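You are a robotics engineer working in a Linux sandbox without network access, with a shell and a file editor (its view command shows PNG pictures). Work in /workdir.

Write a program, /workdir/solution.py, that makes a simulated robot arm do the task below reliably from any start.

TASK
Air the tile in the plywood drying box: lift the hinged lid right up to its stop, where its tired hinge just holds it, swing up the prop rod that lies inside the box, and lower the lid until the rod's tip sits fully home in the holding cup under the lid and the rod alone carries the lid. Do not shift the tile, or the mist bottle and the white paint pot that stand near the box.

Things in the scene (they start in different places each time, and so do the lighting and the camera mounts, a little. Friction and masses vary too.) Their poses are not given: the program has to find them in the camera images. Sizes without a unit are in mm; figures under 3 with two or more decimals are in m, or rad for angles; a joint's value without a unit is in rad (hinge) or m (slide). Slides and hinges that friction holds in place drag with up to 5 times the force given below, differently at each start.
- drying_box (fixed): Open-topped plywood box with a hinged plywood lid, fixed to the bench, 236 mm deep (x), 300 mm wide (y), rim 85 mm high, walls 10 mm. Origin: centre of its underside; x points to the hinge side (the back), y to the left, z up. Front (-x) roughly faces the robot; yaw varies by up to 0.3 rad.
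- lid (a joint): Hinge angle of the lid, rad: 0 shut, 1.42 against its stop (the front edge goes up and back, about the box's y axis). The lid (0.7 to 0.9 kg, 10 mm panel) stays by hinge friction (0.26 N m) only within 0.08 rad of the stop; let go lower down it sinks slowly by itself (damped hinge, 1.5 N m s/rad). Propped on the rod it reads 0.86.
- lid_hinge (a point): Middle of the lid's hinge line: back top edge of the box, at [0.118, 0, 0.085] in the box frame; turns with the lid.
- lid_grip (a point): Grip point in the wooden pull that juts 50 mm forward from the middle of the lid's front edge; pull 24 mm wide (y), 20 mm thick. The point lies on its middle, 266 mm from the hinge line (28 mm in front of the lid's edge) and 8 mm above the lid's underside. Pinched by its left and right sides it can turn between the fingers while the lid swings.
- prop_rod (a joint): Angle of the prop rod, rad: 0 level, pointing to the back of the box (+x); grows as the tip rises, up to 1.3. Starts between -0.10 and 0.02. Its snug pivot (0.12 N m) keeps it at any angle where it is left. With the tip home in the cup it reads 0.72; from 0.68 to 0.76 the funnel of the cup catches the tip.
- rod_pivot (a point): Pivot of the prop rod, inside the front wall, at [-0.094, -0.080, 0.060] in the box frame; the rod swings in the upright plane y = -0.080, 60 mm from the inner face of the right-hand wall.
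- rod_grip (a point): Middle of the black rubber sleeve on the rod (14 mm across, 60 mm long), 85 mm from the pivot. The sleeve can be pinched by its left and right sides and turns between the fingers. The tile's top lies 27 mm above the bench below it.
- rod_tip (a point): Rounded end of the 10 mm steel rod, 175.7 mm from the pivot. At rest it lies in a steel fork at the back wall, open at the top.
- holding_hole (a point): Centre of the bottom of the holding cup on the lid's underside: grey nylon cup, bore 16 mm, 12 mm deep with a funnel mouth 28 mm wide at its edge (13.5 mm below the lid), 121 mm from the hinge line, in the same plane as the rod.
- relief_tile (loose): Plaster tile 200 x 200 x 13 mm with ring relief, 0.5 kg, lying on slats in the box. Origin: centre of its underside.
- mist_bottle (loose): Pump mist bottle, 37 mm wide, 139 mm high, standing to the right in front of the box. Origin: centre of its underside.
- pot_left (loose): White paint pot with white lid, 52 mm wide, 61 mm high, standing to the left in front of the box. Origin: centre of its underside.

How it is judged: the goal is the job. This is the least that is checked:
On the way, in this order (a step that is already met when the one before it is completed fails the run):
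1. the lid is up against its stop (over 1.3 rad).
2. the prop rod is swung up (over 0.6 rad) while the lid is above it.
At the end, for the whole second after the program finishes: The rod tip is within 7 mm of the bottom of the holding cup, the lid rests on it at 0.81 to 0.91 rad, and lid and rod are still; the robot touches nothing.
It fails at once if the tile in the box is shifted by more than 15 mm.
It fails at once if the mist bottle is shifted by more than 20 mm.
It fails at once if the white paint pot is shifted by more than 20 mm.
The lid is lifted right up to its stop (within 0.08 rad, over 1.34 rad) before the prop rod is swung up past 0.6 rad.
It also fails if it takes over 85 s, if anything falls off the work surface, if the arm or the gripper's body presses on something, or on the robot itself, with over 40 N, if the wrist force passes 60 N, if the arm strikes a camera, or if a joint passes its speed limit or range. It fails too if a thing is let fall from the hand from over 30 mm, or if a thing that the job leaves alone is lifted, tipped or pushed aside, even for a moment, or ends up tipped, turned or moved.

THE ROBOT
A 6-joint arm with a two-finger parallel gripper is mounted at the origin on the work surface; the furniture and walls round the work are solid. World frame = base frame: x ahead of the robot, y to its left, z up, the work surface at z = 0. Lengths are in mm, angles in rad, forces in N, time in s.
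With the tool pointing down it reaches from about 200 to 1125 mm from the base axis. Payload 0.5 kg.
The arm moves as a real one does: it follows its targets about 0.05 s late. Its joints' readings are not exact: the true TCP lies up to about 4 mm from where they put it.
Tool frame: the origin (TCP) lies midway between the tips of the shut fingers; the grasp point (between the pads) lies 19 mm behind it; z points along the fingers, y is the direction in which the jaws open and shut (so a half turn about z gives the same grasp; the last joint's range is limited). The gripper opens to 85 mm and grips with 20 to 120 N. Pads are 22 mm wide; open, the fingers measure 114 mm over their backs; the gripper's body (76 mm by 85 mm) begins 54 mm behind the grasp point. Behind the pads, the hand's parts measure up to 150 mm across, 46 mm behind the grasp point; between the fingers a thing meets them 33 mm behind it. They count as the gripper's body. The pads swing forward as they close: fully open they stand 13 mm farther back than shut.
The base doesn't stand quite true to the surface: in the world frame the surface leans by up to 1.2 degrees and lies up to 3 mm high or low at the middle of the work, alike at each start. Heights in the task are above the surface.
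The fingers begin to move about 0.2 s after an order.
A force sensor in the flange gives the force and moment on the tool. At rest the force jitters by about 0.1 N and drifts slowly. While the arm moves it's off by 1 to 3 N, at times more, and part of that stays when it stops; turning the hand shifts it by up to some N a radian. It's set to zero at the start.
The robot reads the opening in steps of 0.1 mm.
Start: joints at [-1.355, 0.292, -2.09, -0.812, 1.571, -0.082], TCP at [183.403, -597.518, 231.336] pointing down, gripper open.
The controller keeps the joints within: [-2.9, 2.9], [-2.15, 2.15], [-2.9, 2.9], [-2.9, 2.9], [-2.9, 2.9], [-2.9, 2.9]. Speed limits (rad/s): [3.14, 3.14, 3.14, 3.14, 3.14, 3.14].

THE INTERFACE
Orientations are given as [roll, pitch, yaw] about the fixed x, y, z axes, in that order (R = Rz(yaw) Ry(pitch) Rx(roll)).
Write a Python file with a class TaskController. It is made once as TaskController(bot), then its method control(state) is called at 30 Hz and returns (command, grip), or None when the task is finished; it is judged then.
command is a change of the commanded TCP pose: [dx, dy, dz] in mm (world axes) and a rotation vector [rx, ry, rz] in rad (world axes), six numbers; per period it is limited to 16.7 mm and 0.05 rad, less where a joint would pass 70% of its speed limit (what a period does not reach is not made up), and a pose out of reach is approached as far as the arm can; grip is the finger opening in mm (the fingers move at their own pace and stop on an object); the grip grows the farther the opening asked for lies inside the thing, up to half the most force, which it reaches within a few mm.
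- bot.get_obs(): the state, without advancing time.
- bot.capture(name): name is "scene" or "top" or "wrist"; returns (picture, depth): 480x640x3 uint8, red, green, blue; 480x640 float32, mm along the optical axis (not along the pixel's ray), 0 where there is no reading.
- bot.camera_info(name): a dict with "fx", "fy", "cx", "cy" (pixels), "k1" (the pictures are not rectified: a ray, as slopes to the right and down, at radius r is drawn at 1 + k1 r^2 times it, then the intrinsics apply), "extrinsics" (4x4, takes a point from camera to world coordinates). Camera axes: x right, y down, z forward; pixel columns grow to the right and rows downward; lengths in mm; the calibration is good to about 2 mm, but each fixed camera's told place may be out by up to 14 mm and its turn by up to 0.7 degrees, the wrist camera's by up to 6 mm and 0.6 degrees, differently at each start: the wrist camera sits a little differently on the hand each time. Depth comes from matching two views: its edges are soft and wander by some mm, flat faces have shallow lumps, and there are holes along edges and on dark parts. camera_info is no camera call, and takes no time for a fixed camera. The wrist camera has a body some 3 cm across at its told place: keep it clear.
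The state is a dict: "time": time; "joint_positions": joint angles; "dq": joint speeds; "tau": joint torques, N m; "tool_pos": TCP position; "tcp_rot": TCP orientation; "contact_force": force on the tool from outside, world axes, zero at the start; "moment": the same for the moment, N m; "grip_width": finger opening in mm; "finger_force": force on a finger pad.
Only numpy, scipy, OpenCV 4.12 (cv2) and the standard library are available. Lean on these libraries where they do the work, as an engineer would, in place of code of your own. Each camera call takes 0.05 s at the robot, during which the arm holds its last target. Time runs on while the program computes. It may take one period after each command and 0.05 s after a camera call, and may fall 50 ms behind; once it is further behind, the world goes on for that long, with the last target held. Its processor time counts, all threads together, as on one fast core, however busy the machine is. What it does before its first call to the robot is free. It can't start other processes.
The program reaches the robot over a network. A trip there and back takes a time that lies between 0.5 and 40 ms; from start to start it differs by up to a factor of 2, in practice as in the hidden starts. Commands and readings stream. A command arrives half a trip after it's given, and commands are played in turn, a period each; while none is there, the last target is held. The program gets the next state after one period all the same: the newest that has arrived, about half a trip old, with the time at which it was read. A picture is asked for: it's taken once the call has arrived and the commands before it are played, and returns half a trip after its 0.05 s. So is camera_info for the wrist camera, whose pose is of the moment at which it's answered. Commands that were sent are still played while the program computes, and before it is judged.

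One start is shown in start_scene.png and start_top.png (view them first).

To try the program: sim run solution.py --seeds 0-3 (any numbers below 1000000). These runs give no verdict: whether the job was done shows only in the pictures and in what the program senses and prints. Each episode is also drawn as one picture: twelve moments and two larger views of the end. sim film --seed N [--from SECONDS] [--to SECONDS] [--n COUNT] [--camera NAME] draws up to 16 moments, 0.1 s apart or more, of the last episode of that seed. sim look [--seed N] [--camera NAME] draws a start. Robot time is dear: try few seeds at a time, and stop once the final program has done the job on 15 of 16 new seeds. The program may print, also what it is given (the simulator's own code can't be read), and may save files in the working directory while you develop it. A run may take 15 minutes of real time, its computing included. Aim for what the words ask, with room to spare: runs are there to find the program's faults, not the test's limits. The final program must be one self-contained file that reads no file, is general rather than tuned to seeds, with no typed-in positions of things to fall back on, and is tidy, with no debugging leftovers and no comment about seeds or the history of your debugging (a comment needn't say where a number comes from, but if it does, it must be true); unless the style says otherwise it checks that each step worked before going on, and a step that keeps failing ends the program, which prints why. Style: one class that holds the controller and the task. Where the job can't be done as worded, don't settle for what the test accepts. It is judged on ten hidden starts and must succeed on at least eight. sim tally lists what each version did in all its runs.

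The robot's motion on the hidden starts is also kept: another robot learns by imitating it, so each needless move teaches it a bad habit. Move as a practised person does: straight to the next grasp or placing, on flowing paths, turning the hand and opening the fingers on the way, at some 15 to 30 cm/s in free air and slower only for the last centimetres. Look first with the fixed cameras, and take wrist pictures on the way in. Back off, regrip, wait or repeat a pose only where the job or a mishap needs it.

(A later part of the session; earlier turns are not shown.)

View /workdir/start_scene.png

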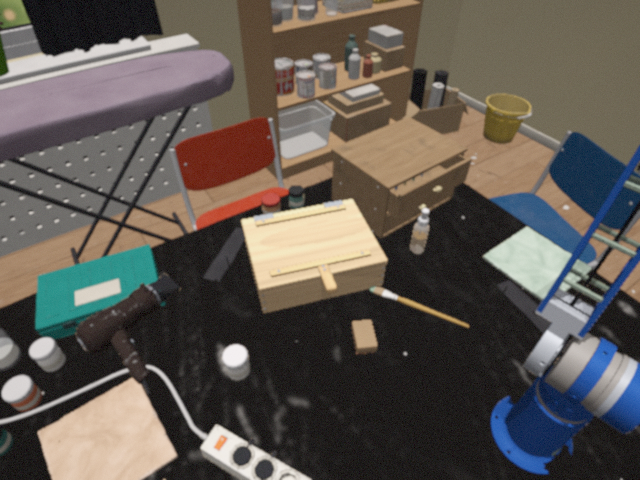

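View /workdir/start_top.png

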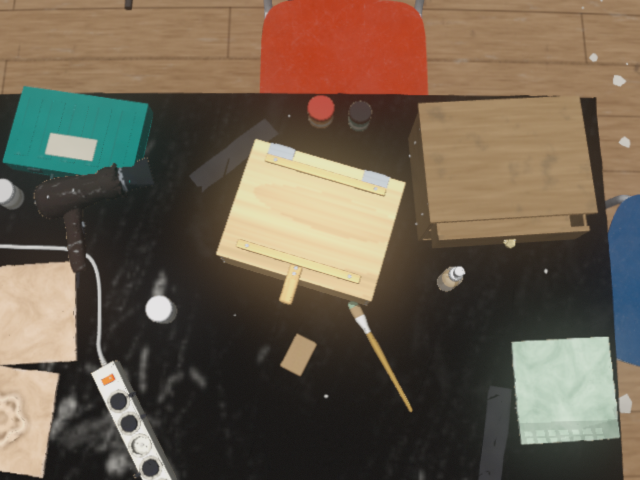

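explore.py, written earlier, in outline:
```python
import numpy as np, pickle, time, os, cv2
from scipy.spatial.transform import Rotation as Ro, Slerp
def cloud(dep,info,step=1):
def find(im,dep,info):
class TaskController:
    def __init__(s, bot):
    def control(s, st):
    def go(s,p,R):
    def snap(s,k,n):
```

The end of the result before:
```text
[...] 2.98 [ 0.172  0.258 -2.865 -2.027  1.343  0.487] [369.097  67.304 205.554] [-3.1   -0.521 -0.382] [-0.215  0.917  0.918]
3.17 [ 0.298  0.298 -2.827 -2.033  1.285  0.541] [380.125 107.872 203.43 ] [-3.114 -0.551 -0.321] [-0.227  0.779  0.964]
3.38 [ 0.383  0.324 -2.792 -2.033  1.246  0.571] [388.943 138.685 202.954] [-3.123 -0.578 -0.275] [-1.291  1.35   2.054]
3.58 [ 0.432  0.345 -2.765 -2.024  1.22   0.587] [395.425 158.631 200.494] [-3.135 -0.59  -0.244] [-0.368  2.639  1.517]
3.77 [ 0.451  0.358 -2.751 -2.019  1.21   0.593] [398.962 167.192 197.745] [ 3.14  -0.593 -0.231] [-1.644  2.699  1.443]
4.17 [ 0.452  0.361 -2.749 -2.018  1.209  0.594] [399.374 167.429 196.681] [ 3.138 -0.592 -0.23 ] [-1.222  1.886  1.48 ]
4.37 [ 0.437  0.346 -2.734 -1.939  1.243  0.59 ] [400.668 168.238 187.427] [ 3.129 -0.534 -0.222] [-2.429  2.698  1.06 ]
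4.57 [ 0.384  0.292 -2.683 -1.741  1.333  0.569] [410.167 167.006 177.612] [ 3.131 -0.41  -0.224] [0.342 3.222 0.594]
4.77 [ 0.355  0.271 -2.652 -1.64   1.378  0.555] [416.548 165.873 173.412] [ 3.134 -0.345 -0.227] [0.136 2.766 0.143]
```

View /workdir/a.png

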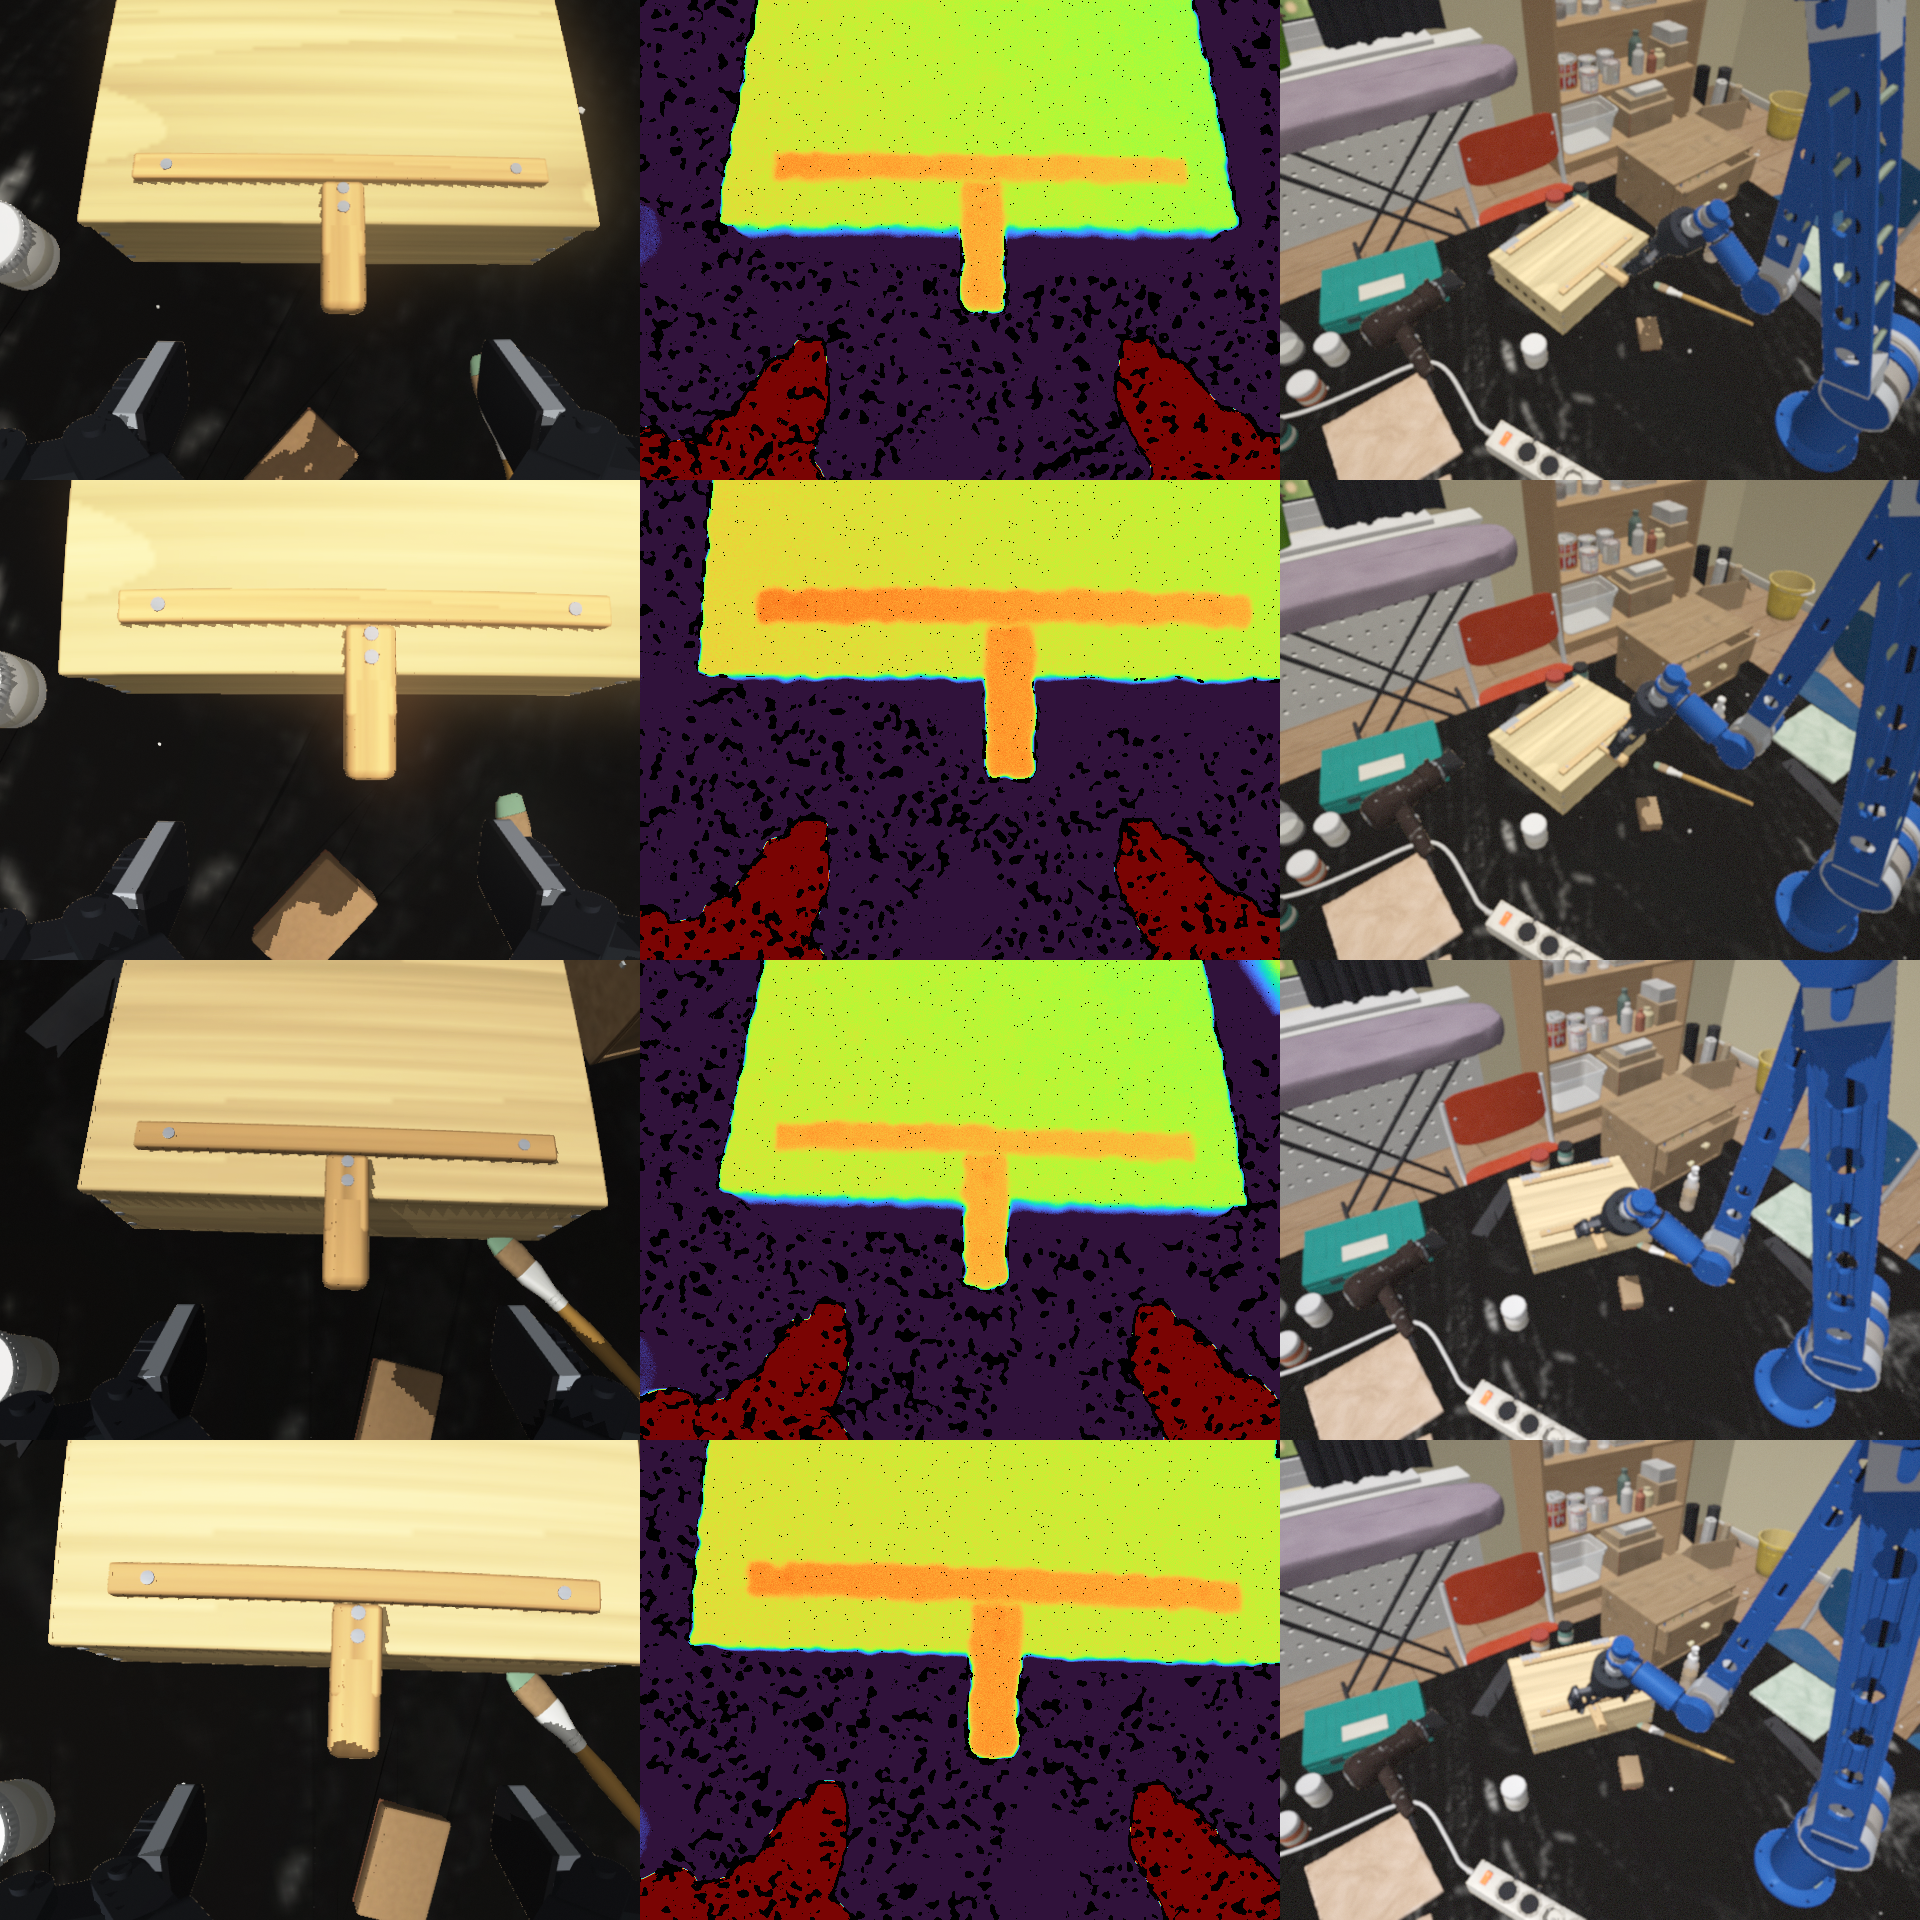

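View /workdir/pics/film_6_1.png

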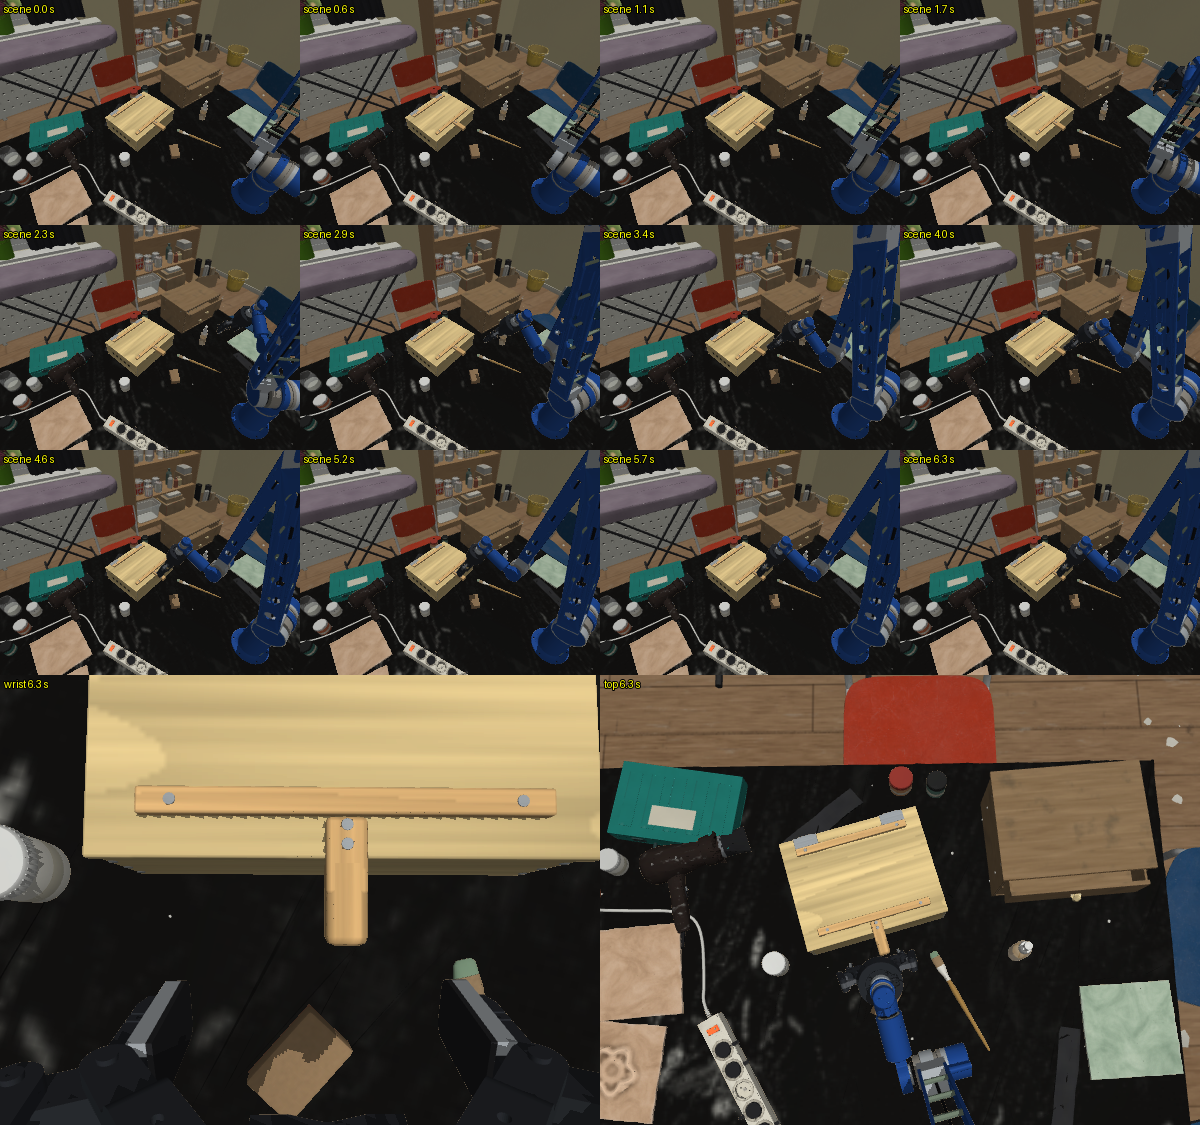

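```bash
cd /workdir; cat > kin.py <<'E'
import pickle,numpy as np,glob
from scipy.spatial.transform import Rotation as Ro
from scipy.optimize import least_squares
def fk(q,p):
    R=Ro.from_euler('z',q[0]);o=np.array([0,0,p[0]]);pts=[o]
    o=o+R.apply([p[6],p[1],0])
    R=R*Ro.from_euler('y',q[1]);o=o+R.apply([0,0,p[2]]);pts.append(o)
    R=R*Ro.from_euler('y',-q[2]);o=o+R.apply([0,0,p[3]]);pts.append(o)
    R=R*Ro.from_euler('y',q[3]);o=o+R.apply([0,0,p[4]]);pts.append(o)
    R=R*Ro.from_euler('z',-(q[4]-np.pi/2))*Ro.from_euler('y',np.pi/2);o=o+R.apply([0,0,p[5]]);pts.append(o)
    R=R*Ro.from_euler('z',q[5]+np.pi)
    return o,R,pts
if __name__=='__main__':
    np.set_printoptions(precision=3,suppress=True,linewidth=200)
    L=sum([pickle.load(open(f,'rb'))['log'][::4] for f in glob.glob('data/ex_*')],[])
    for s in L[::12]: print((fk(s['joint_positions'],np.ones(7))[1].inv()*Ro.from_euler('xyz',s['tcp_rot'])).as_rotvec())
    r=least_squares(lambda p:np.concatenate([fk(s['joint_positions'],p)[0]-s['tool_pos'] for s in L]),[150,0,500,500,100,200,0])
    print(r.x,abs(r.fun).max())
E
python3 kin.py
```

```text
[ 0.  0. -0.]
[ 0.378  0.158 -0.   ]
[ 0.125  0.009 -0.   ]
[ 0.003  0.    -0.   ]
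[ 0.213  0.014 -0.   ]
[-0.591  0.396 -0.   ]
[-320.777   51.035  499.384  183.234  125.856 -192.128  224.051] 26.539081333390754
```

```bash
cd /workdir; sed -i "s/'z',-(q\[4\]-np.pi\/2))/'z',(q[4]-np.pi\/2))/" kin.py; python3 kin.py
```

```text
[-0.  0. -0.]
[ 0. -0. -0.]
[ 0. -0. -0.]
[-0. -0. -0.]
[ 0. -0. -0.]
[ 0. -0. -0.]
[241.87  51.08 557.43 458.91 146.59 211.54   0.  ] 1.7621459846850485e-11
```

```bash
cd /workdir; cat > p1.py <<'E'
import pickle,numpy as np,cv2,glob
from scipy.spatial.transform import Rotation as Ro
from explore import cloud,find
np.set_printoptions(precision=2,suppress=True,linewidth=200)
def tool(st):
    T=np.eye(4);T[:3,:3]=Ro.from_euler('xyz',st['tcp_rot']).as_matrix();T[:3,3]=st['tool_pos'];return T
def pads(im,dep,info,st):
    info=dict(info,extrinsics=np.linalg.inv(tool(st))@info['extrinsics'])
    P,ok=cloud(dep,info); ok&=dep<165
    ok=cv2.erode(ok.astype(np.uint8),np.ones((3,3)))>0
    p=P[ok]; off=np.zeros(3); half=st['grip_width']/2
    for _ in range(4):
        q=p-off; o=[]
        for sg in(1,-1):
            y=sg*q[:,1]-half; on=(q[:,2]>-45)&(q[:,2]<-20)&(abs(y)<9)
            face=on&(abs(q[:,0])<5); side=on&(y>2)&(y<5)&(q[:,0]>3)
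            tip=(y>1)&(y<6)&(q[:,0]>7)&(q[:,2]>-35)
            o.append([np.median(q[side,0])-11 if side.any() else 0,sg*np.median(y[face]),np.percentile(q[tip,2],97)+13.5 if tip.any() else 0])
        off+=np.mean(o,0)
    return off,np.array(o)[0]
for k in range(4):
    d=pickle.load(open(f'data/start{k}.pkl','rb'));print(k,*pads(*d['wrist'],d['wrist_info'],d['st']))
rows=[]
for f in sorted(glob.glob('data/ex_*')):
    d=pickle.load(open(f,'rb'))
    for k in('w0','w1','w2'): print(f,k,*pads(*d[k]))
    x,y,yaw=find(*d['top'][:3])
    for k in('w1','w2'):
        im,dep,info,st=d[k];P,ok=cloud(dep,info)
        B=Ro.from_euler('z',yaw).as_matrix();Q=(P-[x,y,0])@B
        q=Q[ok&(abs(Q[...,1])<120)&(Q[...,0]>-65)&(Q[...,0]<70)&(abs(Q[...,2]-95)<15)]
        c=np.linalg.lstsq(np.c_[q[:,:2],np.ones(len(q))],q[:,2],rcond=None)[0]
        print('plane',c*[1000,1000,1],np.std(q[:,:2]@c[:2]+c[2]-q[:,2]))
        h=Q[...,2]-Q[...,:2]@c[:2]-c[2]
        t=ok&(h>4)&(h<12); b=Q[t&(abs(Q[...,1])>35)]; l=np.polyfit(b[:,1],b[:,0],1);print(' batten',l*[1000,1],np.median(h[t]),np.percentile(b[:,1],[.5,99.5]))
        pu=Q[t&(Q[...,0]<l[1]-35)&(abs(Q[...,1])<35)];print(' pull',np.percentile(pu[:,0],.5)-l[1],np.percentile(pu[:,1],[2,50,98]))
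        # colour edges on the lid plane
        E=info['extrinsics']
        def prof(pts):
            pts=np.array(pts,float);pts[...,2]+=pts[...,:2]@c[:2]+c[2]
            w=(pts@B.T+[x,y,0]-E[:3,3])@E[:3,:3];a=w[...,:2]/w[...,2:];a*=1+info['k1']*(a**2).sum(-1,keepdims=True)
            return cv2.remap(im[...,0].astype(np.float32),(a[...,0]*info['fx']+info['cx']).astype(np.float32),(a[...,1]*info['fy']+info['cy']).astype(np.float32),1)
        xs=np.arange(-140,-100,.25);ys=np.r_[-120:-30:5,30:120:5]
        g=prof(np.stack([*np.meshgrid(xs,ys),np.zeros((len(ys),len(xs)))],-1));e=xs[np.argmax(g[:,4:]-g[:,:-4],1)+2];lf=np.polyfit(ys,e,1);print(' front',lf*[1000,1],lf[1]-l[1],np.std(e-np.polyval(lf,ys)))
        for sg in(1,-1):
            ys=sg*np.arange(130,170,.25);xs=np.arange(-100,0,5.)
            Y,X=np.meshgrid(ys,xs);g=prof(np.stack([X,Y,0*X],-1));e=ys[np.argmin(g[:,4:]-g[:,:-4],1)+2];print(' side',np.polyfit(xs,e,1)*[1000,1], e[0])
E
python3 p1.py
```

```text
0 [-3.91  1.05 -4.96] [-0.37 -0.12  0.09]
1 [-2.74  2.69 -6.06] [0.15 0.02 0.32]
2 [-2.06 -3.55 -5.69] [-0.06  0.15  0.01]
3 [ 1.17  0.65 -8.79] [-0.08 -0.04 -0.85]
data/ex_587_200.pkl w0 [-1.99 -3.46 -6.27] [-0.1   0.18 -0.08]
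data/ex_587_200.pkl w1 [-2.07 -3.52 -5.12] [-0.04  0.19 -0.76]
data/ex_587_200.pkl w2 [-1.82 -3.49 -6.96] [-0.12  0.13  0.04]
587.2714233398438 200.74066162109375 241.82899475097656 302.1530456542969 0.266141904983119 [-0.01  0.03 -1.2 ] 92.39650454197985
plane [-6.63 16.52 92.64] 0.6595616059528128
 batten [  4.46 -87.83] 7.7949896026828895 [-136.99  100.93]
 pull -80.11699028119938 [-27.14 -17.16  -7.26]
 front [   4.15 -119.02] -31.189619134649504 0.0950131412412594
 side [ -4.92 133.53] 134.0
 side [  -0.   -169.25] -169.25
plane [-4.91 15.04 94.65] 0.66218461281491
 batten [  1.1  -87.54] 7.775973148858782 [-137.48  101.83]
 pull -79.53533900481844 [-27.27 -17.23  -7.44]
 front [   4.37 -118.92] -31.38269561810891 0.13098002402667652
 side [ 54.17 137.76] 134.0
 side [  95.83 -153.88] -158.0
data/ex_591_123.pkl w0 [-3.88  1.03 -5.01] [-0.25 -0.2  -0.62]
data/ex_591_123.pkl w1 [-4.01  1.   -5.09] [-0.3  -0.19 -0.54]
data/ex_591_123.pkl w2 [-3.22  1.38 -6.52] [-0.35 -0.12 -0.45]
591.0349731445312 123.50980377197266 247.490966796875 294.720703125 -0.23035930639216448 [ 0.    0.02 15.26] 92.21077158181913
plane [-7.   10.53 92.15] 0.6509767901622733
 batten [ 29.02 -97.73] 7.705730533577807 [-129.12  107.56]
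 pull -80.09210545086572 [-18.65  -8.48   1.12]
 front [  19.05 -127.86] -30.131570799931453 4.3942911188664615
 side [-30.19 137.38] 140.5
 side [ -26.95 -164.4 ] -161.75
plane [-5.2   8.67 94.12] 0.6622623356083333
 batten [ 30.33 -97.49] 7.8152350291811175 [-129.96  108.49]
 pull -79.75601898429278 [-18.37  -8.29   1.75]
 front [  32.61 -128.98] -31.490453096676504 1.329555507522011
 side [-85.6  133.29] 140.5
 side [  88.23 -152.66] -156.25
```

```bash
cd /workdir; cat > p2.py <<'E'
exec(open('p1.py').read().split('for k in range(4)')[0])
rows=[]
for k in range(4):
    d=pickle.load(open(f'data/start{k}.pkl','rb'));im,dep=d['wrist'];info=d['wrist_info'];st=d['st']
    off,_=pads(im,dep,info,st);E=np.linalg.inv(tool(st))@info['extrinsics']
    r=[]
    for sg in (1,-1):
        Z,Y=np.meshgrid(np.arange(-70,0,.1),sg*np.arange(35,58,.1))
        pts=np.stack([0*Y+11+off[0],Y+off[1],Z],-1)
        w=(pts-E[:3,3])@E[:3,:3];a=w[...,:2]/w[...,2:];a*=1+info['k1']*(a**2).sum(-1,keepdims=True)
        g=cv2.remap(im,(a[...,0]*info['fx']+info['cx']).astype(np.float32),(a[...,1]*info['fy']+info['cy']).astype(np.float32),1)
        p=g[90:130,:,1].mean(0);dp=abs(p[6:]-p[:-6]);tip=(np.argmax(dp[400:])+403)*.1-70
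        p=g[:,250:450,1].mean(1);dp=(p[6:]-p[:-6]);print(k,sg,off,'tip',tip,'inner',35+.1*(np.argmax(dp[:110])+3),'outer',35+.1*(np.argmin(dp)+3))
        g[:,::100]=(255,0,0);r.append(g)
    rows.append(np.hstack(r))
cv2.imwrite('a.png',np.vstack(rows)[...,::-1])
E
python3 p2.py
```

View /workdir/a.png

```text
0 1 [-3.91  1.05 -4.96] tip -17.799999999999997 inner 44.2 outer 49.2
0 -1 [-3.91  1.05 -4.96] tip -16.299999999999997 inner 44.2 outer 49.3
1 1 [-2.74  2.69 -6.06] tip -18.9 inner 44.3 outer 49.3
1 -1 [-2.74  2.69 -6.06] tip -19.599999999999994 inner 44.5 outer 49.6
2 1 [-2.06 -3.55 -5.69] tip -18.199999999999996 inner 44.5 outer 49.6
2 -1 [-2.06 -3.55 -5.69] tip -18.699999999999996 inner 44.4 outer 49.5
3 1 [ 1.17  0.65 -8.79] tip -20.5 inner 44.2 outer 49.2
3 -1 [ 1.17  0.65 -8.79] tip -20.799999999999997 inner 44.1 outer 38.4
```

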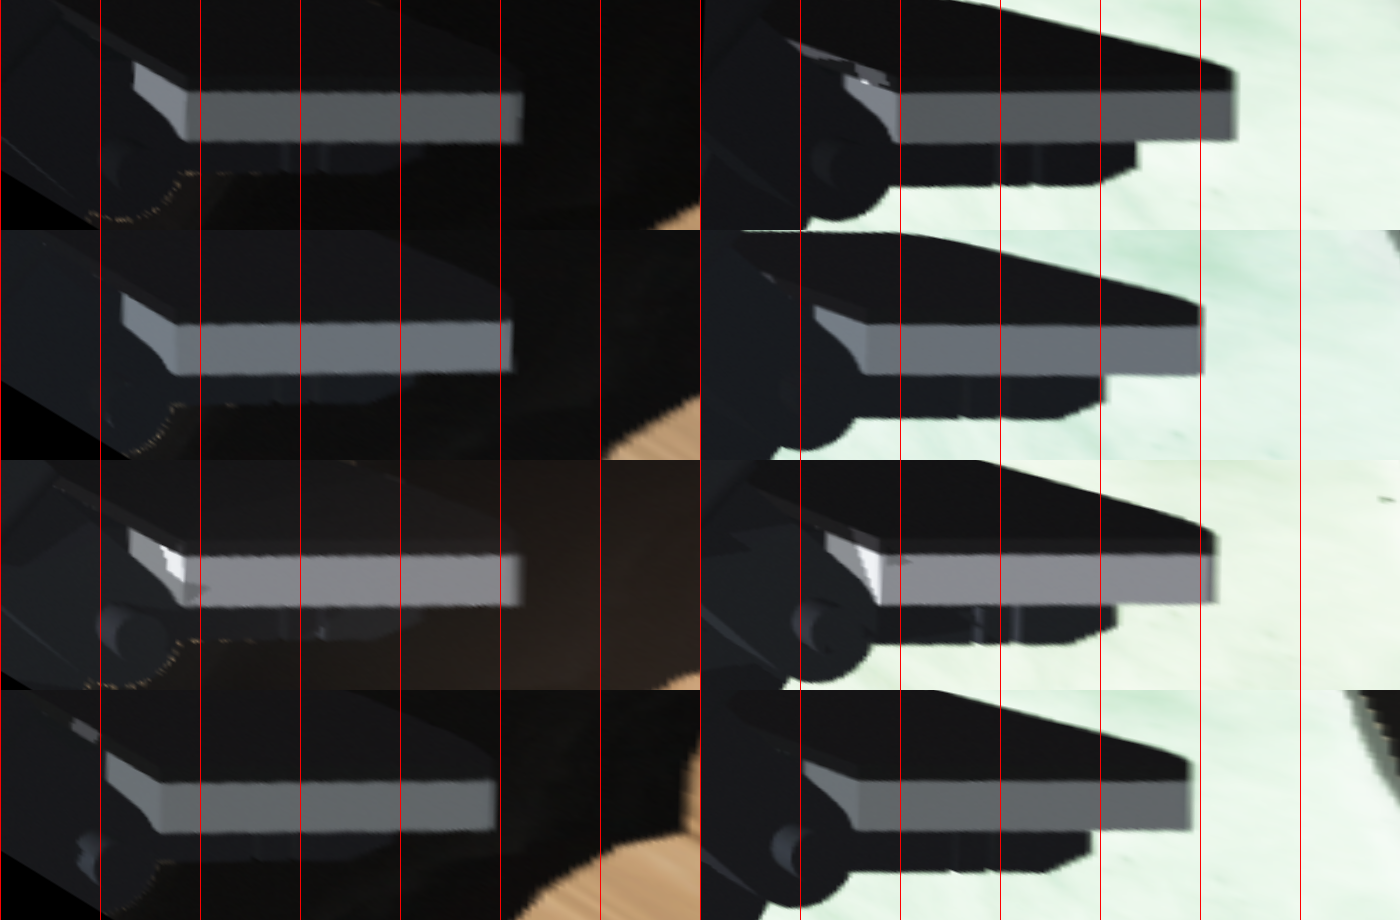

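```bash
cd /workdir; cat > solution.py <<'E'
"""Prop the drying box open: lid up to its stop, rod up, lid down onto the rod.

Lengths are in mm, angles in rad, forces in N. Motions are planned in the box frame
(x to the hinge, y to the left, z up from the bench).
"""
import cv2
import numpy as np
from scipy.interpolate import BPoly
from scipy.spatial.transform import Rotation


class TaskController:
    """Each step is a generator of (command, grip) pairs; it raises RuntimeError if it fails."""

    DT = 1 / 30
    TRIES = 3

    # The lid
    LID_SIZE = (238.0, 302.0)
    LID_TOP = 95.0
    BATTEN_X = -88.7
    HINGE = np.array([118.0, 0.0, 85.0])
    PULL = np.array([-266.0, 0.0, 8.0])       # from the hinge, lid shut
    PULL_WIDTH = 24.0
    LID_STOP = 1.42
    LID_PROPPED = 0.86

    # The rod
    PIVOT = np.array([-94.0, -80.0, 60.0])
    SLEEVE = np.array([85.0, 0.0, 0.0])       # from the pivot, rod level
    SLEEVE_WIDTH = 14.0
    ROD_REST = -0.04
    ROD_HOME = 0.72

    # The hand. Its pitch is the fingers' lean from straight down towards the hinge.
    PAD_CORNER = (11.0, -18.0)                # tool x and z of an open pad's tip, as the camera sees it
    LOW_PITCH = 0.40
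    HIGH_PITCH = 0.75
    PULL_DEPTH = 15.0                         # how far behind the TCP a thing is pinched
    SLEEVE_DEPTH = 11.0
    CLEARANCE = 28.0                          # opening, over the width of the thing
    SQUEEZE = 1.5

    FREE_SPEED = 280.0
    SWING_SPEED = 170.0
    CREEP_SPEED = 25.0
    ACCELERATION = 600.0
    MAX_FORCE = 35.0

    def __init__(self, bot):
        self.bot = bot
        self.state = None
        self.pos = self.rot = None            # commanded TCP pose
        self.grip = 85.0
        self.tare = np.zeros(3)
        self.camera_shift = np.zeros(3)       # error in the wrist camera's told place, tool frame
        self.box_pos = self.box_rot = None
        self.rays = {}
        self.steps = self.task()

    def control(self, state):
        self.state = state
        try:
            return next(self.steps, None)
        except RuntimeError as reason:
            print(f"Stopped: {reason}")
            return None

    # ------------------------------------------------------------------ the task

    def task(self):
        self.read_pose()
        self.find_box()
        self.calibrate_wrist_camera()
        yield from self.take_shut_lid()
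        rod = self.ROD_REST
        for _ in range(self.TRIES):
            yield from self.raise_lid()
            pull = self.pinch_point(self.PULL_DEPTH)
            yield from self.release(self.PULL_WIDTH)
            yield from self.take_rod(rod)
            rod = yield from self.raise_rod()
            yield from self.release(self.SLEEVE_WIDTH)
            yield from self.take_open_lid(pull)
            if (yield from self.lower_lid()):
                yield from self.leave()
                return
        raise RuntimeError("the rod's tip does not go home in the cup")

    def take_shut_lid(self):
        hand = self.hand(self.LOW_PITCH)
        self.grip = self.PULL_WIDTH + self.CLEARANCE
        view = self.tcp(self.pull_at(0), hand, -110)
        # Bow the path outwards so that the elbow stays clear of its limit.
        bow = (self.pos + view) / 2
        bow[:2] *= 560 / np.linalg.norm(bow[:2])
        bow[2] += 70
        yield from self.move([bow, view], hand)
        self.refine_box((yield from self.look()))
        hand = self.hand(self.LOW_PITCH)
        pull = self.pull_at(0)
        yield from self.move([self.tcp(pull, hand, -50), self.tcp(pull, hand, self.PULL_DEPTH)], hand, slow=12)
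        yield from self.pinch(self.PULL_WIDTH, "pull")

    def raise_lid(self):
        start = self.lid_in_hand()
        met = yield from self.swing(self.HINGE, self.PULL_DEPTH, self.LID_STOP - start, feel=(0.05, 0.08, 7.0))
        angle = self.lid_in_hand()
        print(f"Lid up at {angle:.3f} {met}")
        if not met or angle < self.LID_STOP - 0.06:
            raise RuntimeError(f"the lid's stop was not felt where it should be (lid at {angle:.2f})")

    def take_rod(self, angle):
        hand = self.hand(self.rod_pitch(angle))
        self.grip = self.SLEEVE_WIDTH + self.CLEARANCE
        view = self.tcp(self.sleeve_at(angle), hand, -80)
        yield from self.move([self.pos + self.box_rot.apply([-110, 0, 25]),
                              view - hand.apply([0, 0, 90]), view], hand)
        points = yield from self.look()
        self.rod, side = self.measure_rod(points, angle)
        print(f"Rod at {self.rod:.3f} {side:.1f}")
        sleeve = self.sleeve_at(self.rod) + [0, side, 0]
        yield from self.move([self.tcp(sleeve, hand, -40), self.tcp(sleeve, hand, self.SLEEVE_DEPTH)], hand, slow=12)
        yield from self.pinch(self.SLEEVE_WIDTH, "rod")

    def raise_rod(self):
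        angle = self.rod
        for _ in range(self.TRIES + 1):
            turn = self.rod_pitch(self.ROD_HOME) - self.rod_pitch(angle)
            yield from self.swing(self.PIVOT, self.SLEEVE_DEPTH, angle - self.ROD_HOME, turn=turn)
            angle, side = self.measure_rod((yield from self.look()), self.ROD_HOME)
            print(f"Rod at {angle:.3f} {side:.1f}")
            if abs(angle - self.ROD_HOME) < 0.015:
                return angle
        raise RuntimeError(f"the rod does not come to its angle (it is at {angle:.2f})")

    def take_open_lid(self, pull):
        hand = self.rot
        self.grip = self.PULL_WIDTH + self.CLEARANCE
        goal = self.tcp(pull, hand, self.PULL_DEPTH)
        yield from self.move([self.pos - hand.apply([0, 0, 90]),
                              goal + self.box_rot.apply([-130, 0, 20]), goal], hand, slow=12)
        yield from self.pinch(self.PULL_WIDTH, "pull")

    def lower_lid(self):
        start = self.lid_in_hand()
        met = yield from self.swing(self.HINGE, self.PULL_DEPTH, self.LID_PROPPED - start, feel=(0.14, 0.06, 10.0))
        angle = self.lid_in_hand()
        print(f"Lid down at {angle:.3f} {met}")
        return met and abs(angle - self.LID_PROPPED) < 0.04

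    def leave(self):
        yield from self.release(self.PULL_WIDTH)
        yield from self.move([self.pos - self.rot.apply([0, 0, 70])], self.rot)
        points = yield from self.look()

    # ------------------------------------------------------------------ geometry

    @staticmethod
    def about_y(angle):
        return Rotation.from_rotvec([0, angle, 0])

    def pull_at(self, angle):
        return self.HINGE + self.about_y(angle).apply(self.PULL)

    def sleeve_at(self, angle):
        return self.PIVOT + self.about_y(-angle).apply(self.SLEEVE)

    def rod_pitch(self, angle):
        return np.interp(angle, [0, self.ROD_HOME], [self.LOW_PITCH, self.HIGH_PITCH])

    def hand(self, pitch):
        """World orientation of the hand with its jaws across the box."""
        return self.box_rot * self.about_y(-pitch) * Rotation.from_rotvec([np.pi, 0, 0])

    def tcp(self, point, hand, depth):
        """World place of the TCP when it lies `depth` beyond a point of the box frame."""
        return self.box_pos + self.box_rot.apply(point) + hand.apply([0, 0, depth])

    def to_box(self, points):
        return (points - self.box_pos) @ self.box_rot.as_matrix()

    def pinch_point(self, depth):
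        return self.to_box(self.pos - self.rot.apply([0, 0, depth]))

    def lid_in_hand(self):
        x, _, z = self.to_box(self.state["tool_pos"] - self.rot.apply([0, 0, self.PULL_DEPTH])) - self.HINGE
        return np.arctan2(z, -x) - np.arctan2(self.PULL[2], -self.PULL[0])

    # ------------------------------------------------------------------ motion

    def read_pose(self):
        self.state = self.bot.get_obs()
        self.pos = np.array(self.state["tool_pos"], float)
        self.rot = Rotation.from_euler("xyz", self.state["tcp_rot"])

    def force(self):
        return self.state["contact_force"] - self.tare

    def command(self, pos, rot):
        if np.linalg.norm(self.force()) > self.MAX_FORCE:
            raise RuntimeError("the hand met an unexpected resistance")
        change = np.r_[pos - self.pos, (rot * self.rot.inv()).as_rotvec()]
        self.pos, self.rot = pos, rot
        return change, self.grip

    def stations(self, length, speed, slow=0.0, slow_speed=0.0):
        """Distance along a path after each period: speed up, cruise, and brake to the last `slow` mm."""
        s = np.linspace(0, length, 400)
        mid = (s[1:] + s[:-1]) / 2
        limit = np.sqrt(slow_speed ** 2 + 2 * self.ACCELERATION * np.maximum(length - slow - mid, 0))
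        ramps = np.sqrt(2 * self.ACCELERATION * np.minimum(mid, length - mid))
        t = np.r_[0, np.cumsum(np.diff(s) / np.minimum(np.minimum(limit, ramps), speed))]
        return np.interp(np.arange(self.DT, t[-1] + self.DT, self.DT), t, s)

    def move(self, controls, rot, slow=0.0):
        """Follow a Bezier curve to the last control point, turning the hand on the way."""
        curve = BPoly(np.array([self.pos, *controls])[:, None], [0, 1])
        u = np.linspace(0, 1, 200)
        arc = np.r_[0, np.cumsum(np.linalg.norm(np.diff(curve(u), axis=0), axis=1))]
        start, turn = self.rot, (rot * self.rot.inv()).as_rotvec()
        for s in self.stations(arc[-1], self.FREE_SPEED, slow, 60.0 if slow else 0.0):
            yield self.command(curve(np.interp(s, arc, u)), Rotation.from_rotvec(turn * s / arc[-1]) * start)

    def give(self, direction):
        """One period's yielding to the force along a world direction."""
        force = self.force() @ direction
        return 0.8 * self.DT * (force - np.clip(force, -3, 3))

    def pinch(self, width, name):
        """Close on a thing, letting it centre the hand."""
        self.grip = width - self.SQUEEZE
        across = self.box_rot.apply([0, 1, 0])
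        forces, openings = [], []
        for _ in range(60):
            openings.append(self.state["grip_width"])
            if openings[-1] > width + 14:
                forces.append(self.state["contact_force"])
                self.tare = np.mean(forces[-5:], axis=0)
            yield self.command(self.pos + across * self.give(across), self.rot)
            if openings[-1] < width + 4 and np.ptp(openings[-3:]) < 0.25:
                break
        print(f"pinch {self.state['grip_width']:.1f} {self.state['finger_force']:.1f} {self.force()}")
        if abs(self.state["grip_width"] - width) > 3 or self.state["finger_force"] < 3:
            raise RuntimeError(f"missed the {name}")

    def release(self, width):
        self.grip = width + self.CLEARANCE
        for _ in range(45):
            if self.state["grip_width"] > width + 8:
                return
            yield self.command(self.pos, self.rot)
        raise RuntimeError("the fingers do not open")

    def swing(self, centre, depth, angle, turn=0.0, feel=None):
        """Carry the pinched point about the box's y axis through `centre`, yielding off the arc."""
        arm = self.pinch_point(depth) - centre
        radius, side = np.hypot(arm[0], arm[2]), arm[1]
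        outward = np.array([arm[0], 0, arm[2]]) / radius
        before, beyond, threshold = feel or (0, 0, np.inf)
        sign, travel = np.sign(angle), abs(angle) + beyond
        start, scale = self.rot, radius
        across = self.box_rot.apply([0, 1, 0])
        drags = []
        for s in self.stations(travel * scale, self.SWING_SPEED, (before + beyond) * scale, self.CREEP_SPEED) / scale:
            radial = self.about_y(sign * s).apply(outward)
            radial_world = self.box_rot.apply(radial)
            drags.append(-sign * self.force() @ np.cross(across, radial_world))
            if s > abs(angle) - before + 0.02 and drags[-1] > np.median(drags[-20:]) + threshold:
                return True
            radius += self.give(radial_world)
            side += self.give(across)
            rot = Rotation.from_rotvec(-across * turn * s / travel) * start
            yield self.command(self.tcp(centre + radius * radial + [0, side, 0], rot, depth), rot)
        return False

    # ------------------------------------------------------------------ vision

    def cloud(self, camera, step):
        """World points of one depth picture, taking every step-th pixel, and where they are valid."""
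        depth = self.bot.capture(camera)[1][::step, ::step]
        info = self.bot.camera_info(camera)
        if (camera, step) not in self.rays:
            v, u = np.mgrid[0:480:step, 0:640:step]
            matrix = np.array([[info["fx"], 0, info["cx"]], [0, info["fy"], info["cy"]], [0, 0, 1]])
            slopes = cv2.undistortPoints(np.dstack([u, v]).reshape(-1, 1, 2).astype(float), matrix,
                                         np.array([info["k1"], 0, 0, 0]))
            self.rays[camera, step] = np.dstack([slopes.reshape(*u.shape, 2), np.ones(u.shape)])
        pose = np.asarray(info["extrinsics"])
        return (self.rays[camera, step] * depth[..., None]) @ pose[:3, :3].T + pose[:3, 3], depth > 0

    def look(self):
        """The wrist camera's points in the box frame."""
        for _ in range(3):
            yield self.command(self.pos, self.rot)
        points, valid = self.cloud("wrist", 2)
        self.read_pose()
        return self.to_box(points[valid] - self.rot.apply(self.camera_shift))

    @staticmethod
    def fit(inputs, values, tolerances):
        """Linear fit (slopes, then intercept) that drops outliers at ever tighter tolerances."""
        design = np.c_[inputs, np.ones(len(values))]
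        keep = np.ones(len(values), bool)
        for tolerance in (*tolerances, np.inf):
            if keep.sum() < 20:
                raise RuntimeError("too few depth readings on the box")
            model = np.linalg.lstsq(design[keep], values[keep], rcond=None)[0]
            keep = abs(design @ model - values) < tolerance
        return model

    def find_box(self):
        """Rough pose of the box: the lid-sized patch at lid height in the top camera."""
        points, valid = self.cloud("top", 2)
        low = points[valid & (abs(points[..., 2]) < 45)][::10]
        bench = self.fit(low[:, :2], low[:, 2], (15, 8, 5))
        height = points[..., 2] - points[..., :2] @ bench[:2] - bench[2]
        level = valid & (abs(height - self.LID_TOP) < 18)
        mask = cv2.morphologyEx(level.astype(np.uint8), cv2.MORPH_CLOSE, np.ones((3, 3)))
        mask = cv2.morphologyEx(mask, cv2.MORPH_OPEN, cv2.getStructuringElement(cv2.MORPH_ELLIPSE, (11, 11)))
        count, labels = cv2.connectedComponents(mask)
        for label in range(1, count):
            centre, size, degrees = cv2.minAreaRect(points[level & (labels == label)][:, :2].astype(np.float32))
            if np.allclose(sorted(size), self.LID_SIZE, atol=30):
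                yaw = (degrees + 90 * (size[0] > size[1]) + 90) % 180 - 90
                self.box_pos = np.array([*centre, 0.0])
                self.box_rot = Rotation.from_euler("z", yaw, degrees=True)
                return
        raise RuntimeError("the top camera does not see the box")

    def calibrate_wrist_camera(self):
        """Find how the camera sits on the hand from where it sees the open pads."""
        points, valid = self.cloud("wrist", 1)
        points = (points[valid][::2] - self.pos) @ self.rot.as_matrix()
        points = points[(points[:, 2] > -55) & (points[:, 2] < 5)]
        edge, end = self.PAD_CORNER
        for _ in range(4):
            x, y, z = (points - self.camera_shift).T
            errors = []
            for sign in (1, -1):
                behind = sign * y - self.state["grip_width"] / 2
                pad = (z > end - 30) & (abs(behind) < 9)
                face = pad & (z < end - 4) & (abs(x) < 5)
                flank = pad & (behind > 1.5) & (behind < 5.5) & (x > 3)
                if face.sum() > 20 and flank.sum() > 20:
                    errors.append([np.median(x[flank]) - edge, sign * np.median(behind[face]),
                                   np.percentile(z[flank], 98) - end])
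            if errors:
                self.camera_shift += np.mean(errors, axis=0)
        print("shift", self.camera_shift)

    def refine_box(self, points):
        """Tilt and height from the lid's top, yaw and x from its batten, y from the pull."""
        x, y, z = points.T
        top = points[(x > -55) & (x < 60) & (abs(y) < 120) & (abs(z - self.LID_TOP) < 25)][::4]
        plane = self.fit(top[:, :2], top[:, 2], (4, 2))
        raised = abs(z - points[:, :2] @ plane[:2] - plane[2] - 8) < 4
        batten = raised & (abs(x - self.BATTEN_X) < 35) & (abs(y) > 40) & (abs(y) < 140)
        slope, batten_x = self.fit(y[batten], x[batten], (15, 12))
        pull = raised & (abs(x - batten_x + 55) < 15) & (abs(y) < 50)
        if pull.sum() < 50:
            raise RuntimeError("the wrist camera does not see the pull")
        pull_y = np.mean(np.percentile(y[pull], [10, 90]))
        up = np.array([-plane[0], -plane[1], 1])
        left = np.array([slope, 1, plane[0] * slope + plane[1]])
        axes = np.column_stack([np.cross(left, up), left, up])
        axes /= np.linalg.norm(axes, axis=0)
        middle = np.array([batten_x + slope * pull_y, pull_y - 55 * slope])
        origin = np.r_[middle, middle @ plane[:2] + plane[2]] - axes @ [self.BATTEN_X, 0, self.LID_TOP]
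        self.box_pos = self.box_pos + self.box_rot.apply(origin)
        self.box_rot = self.box_rot * Rotation.from_matrix(axes)
        print("box", self.box_pos, self.box_rot.as_euler("xyz"), origin)

    def measure_rod(self, points, guess):
        """The rod's angle, and how far left of its nominal plane it is seen."""
        along, side, above = ((points - self.PIVOT) @ self.about_y(-guess).as_matrix()).T
        near = (along > 122) & (along < 160) & (abs(side) < 14) & (abs(above - 5) < 17)
        if near.sum() < 20:
            raise RuntimeError("the wrist camera does not see the rod")
        middle = np.median(side[near])
        crest = near & (abs(side - middle) < 2)
        return guess + np.median(np.arctan2(above[crest] - 5, along[crest])), middle
E
cat > devtail.py <<'E'


import pickle as _pk, os as _os
np.set_printoptions(precision=3, suppress=True, linewidth=200)
_Base = TaskController
class _Bot:
    def __init__(s, bot, c): s.b=bot; s.c=c
    def get_obs(s): return s.b.get_obs()
    def capture(s, n):
        s.last=s.b.capture(n); return s.last
    def camera_info(s, n):
        i=s.b.camera_info(n); c=s.c
        c.pics.append(dict(name=n,im=s.last[0],dep=s.last[1],info=i,st=s.b.get_obs(),box=(c.box_pos,c.box_rot),shift=c.camera_shift.copy())); return i
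class TaskController(_Base):
    def __init__(s, bot):
        s.pics=[]; s.log=[]; s.extra={}
        super().__init__(_Bot(bot,s))
    def control(s, st):
        r=super().control(st)
        g=s.steps; names=[]
        while g is not None and getattr(g,'gi_frame',None): names.append(g.gi_code.co_name); g=g.gi_yieldfrom
        s.log.append(dict(st,cmd=s.pos,grip=s.grip,tare=s.tare,phase='/'.join(names[1:])))
        if r is None or len(s.log)==2400:
            f=f'/workdir/data/{TAG}_{int(s.box_pos[0])}_{int(s.box_pos[1])}.pkl'; print(f, 'end', round(st['time'],1))
            _pk.dump(dict(pics=s.pics,log=s.log,box=(s.box_pos,s.box_rot),shift=s.camera_shift,extra=s.extra),open(f,'wb'))
        return r
E
cat > touch.py <<'E'
    def refine_box(s,p):
        super().refine_box(p); s.need=True
    def move(s,c,rot,slow=0.0):
        if getattr(s,'need',0):
            s.need=False; p0,r0,g=s.pos,s.rot,s.grip; s.grip=0; h=s.hand(0)
            yield from super().move([s.tcp([-112,60,110],h,0)],h)
            for _ in range(30): yield s.command(s.pos,s.rot)
            s.tare=s.state['contact_force'].copy()
            for _ in range(200):
                yield s.command(s.pos+[0,0,-.15],s.rot)
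                if s.force()[2]>1: print('touch',s.to_box(s.state['tool_pos'])[2].round(2),s.to_box(s.pos)[2].round(2),s.force())
                if s.force()[2]>10: break
            s.grip=g
            yield from super().move([s.pos+[0,0,50],p0],r0)
        yield from super().move(c,rot,slow)
E
(cat solution.py; echo; echo "TAG='a'"; cat devtail.py touch.py) > dev.py; sim run dev.py --seeds 1
```

```text
seed 1: ran (22.27 s, 0.13 s of it while the program computed)
  peaks (forces smoothed over 0.04 s; joint_speed as a share of its limit): {'wrist_N': 27.79, 'joint_speed': 0.45}
  printed:
    shift [-2.096 -3.465  2.079]
    box [594.264 181.895   0.215] [0.015 0.008 0.262] [  1.013 -20.349   0.215]
    touch 93.86 94.4 [-1.624 -0.882  3.02 ]
    touch 93.84 94.25 [-2.375 -1.102  4.671]
    touch 93.84 94.1 [-2.517 -1.072  5.37 ]
    touch 93.82 93.95 [-3.524 -1.281  6.893]
    touch 93.81 93.8 [-4.347 -1.099  7.94 ]
    touch 93.8 93.65 [-4.892 -1.568  9.09 ]
    touch 93.8 93.5 [-5.365 -1.961 10.082]
    pinch 23.3 40.1 [-5.45   1.742  3.797]
    Lid up at 1.474 True
    Rod at -0.022 0.3
    pinch 13.0 26.8 [-6.409  1.201  4.664]
    Rod at 0.696 0.9
    Rod at 0.737 0.9
    Rod at 0.737 0.9
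    Rod at 0.736 0.9
    Stopped: the rod does not come to its angle (it is at 0.74)
    /workdir/data/a_594_181.pkl end 20.8
seed 1 drawn, picture: /workdir/pics/film_7_1.png
1 run
```

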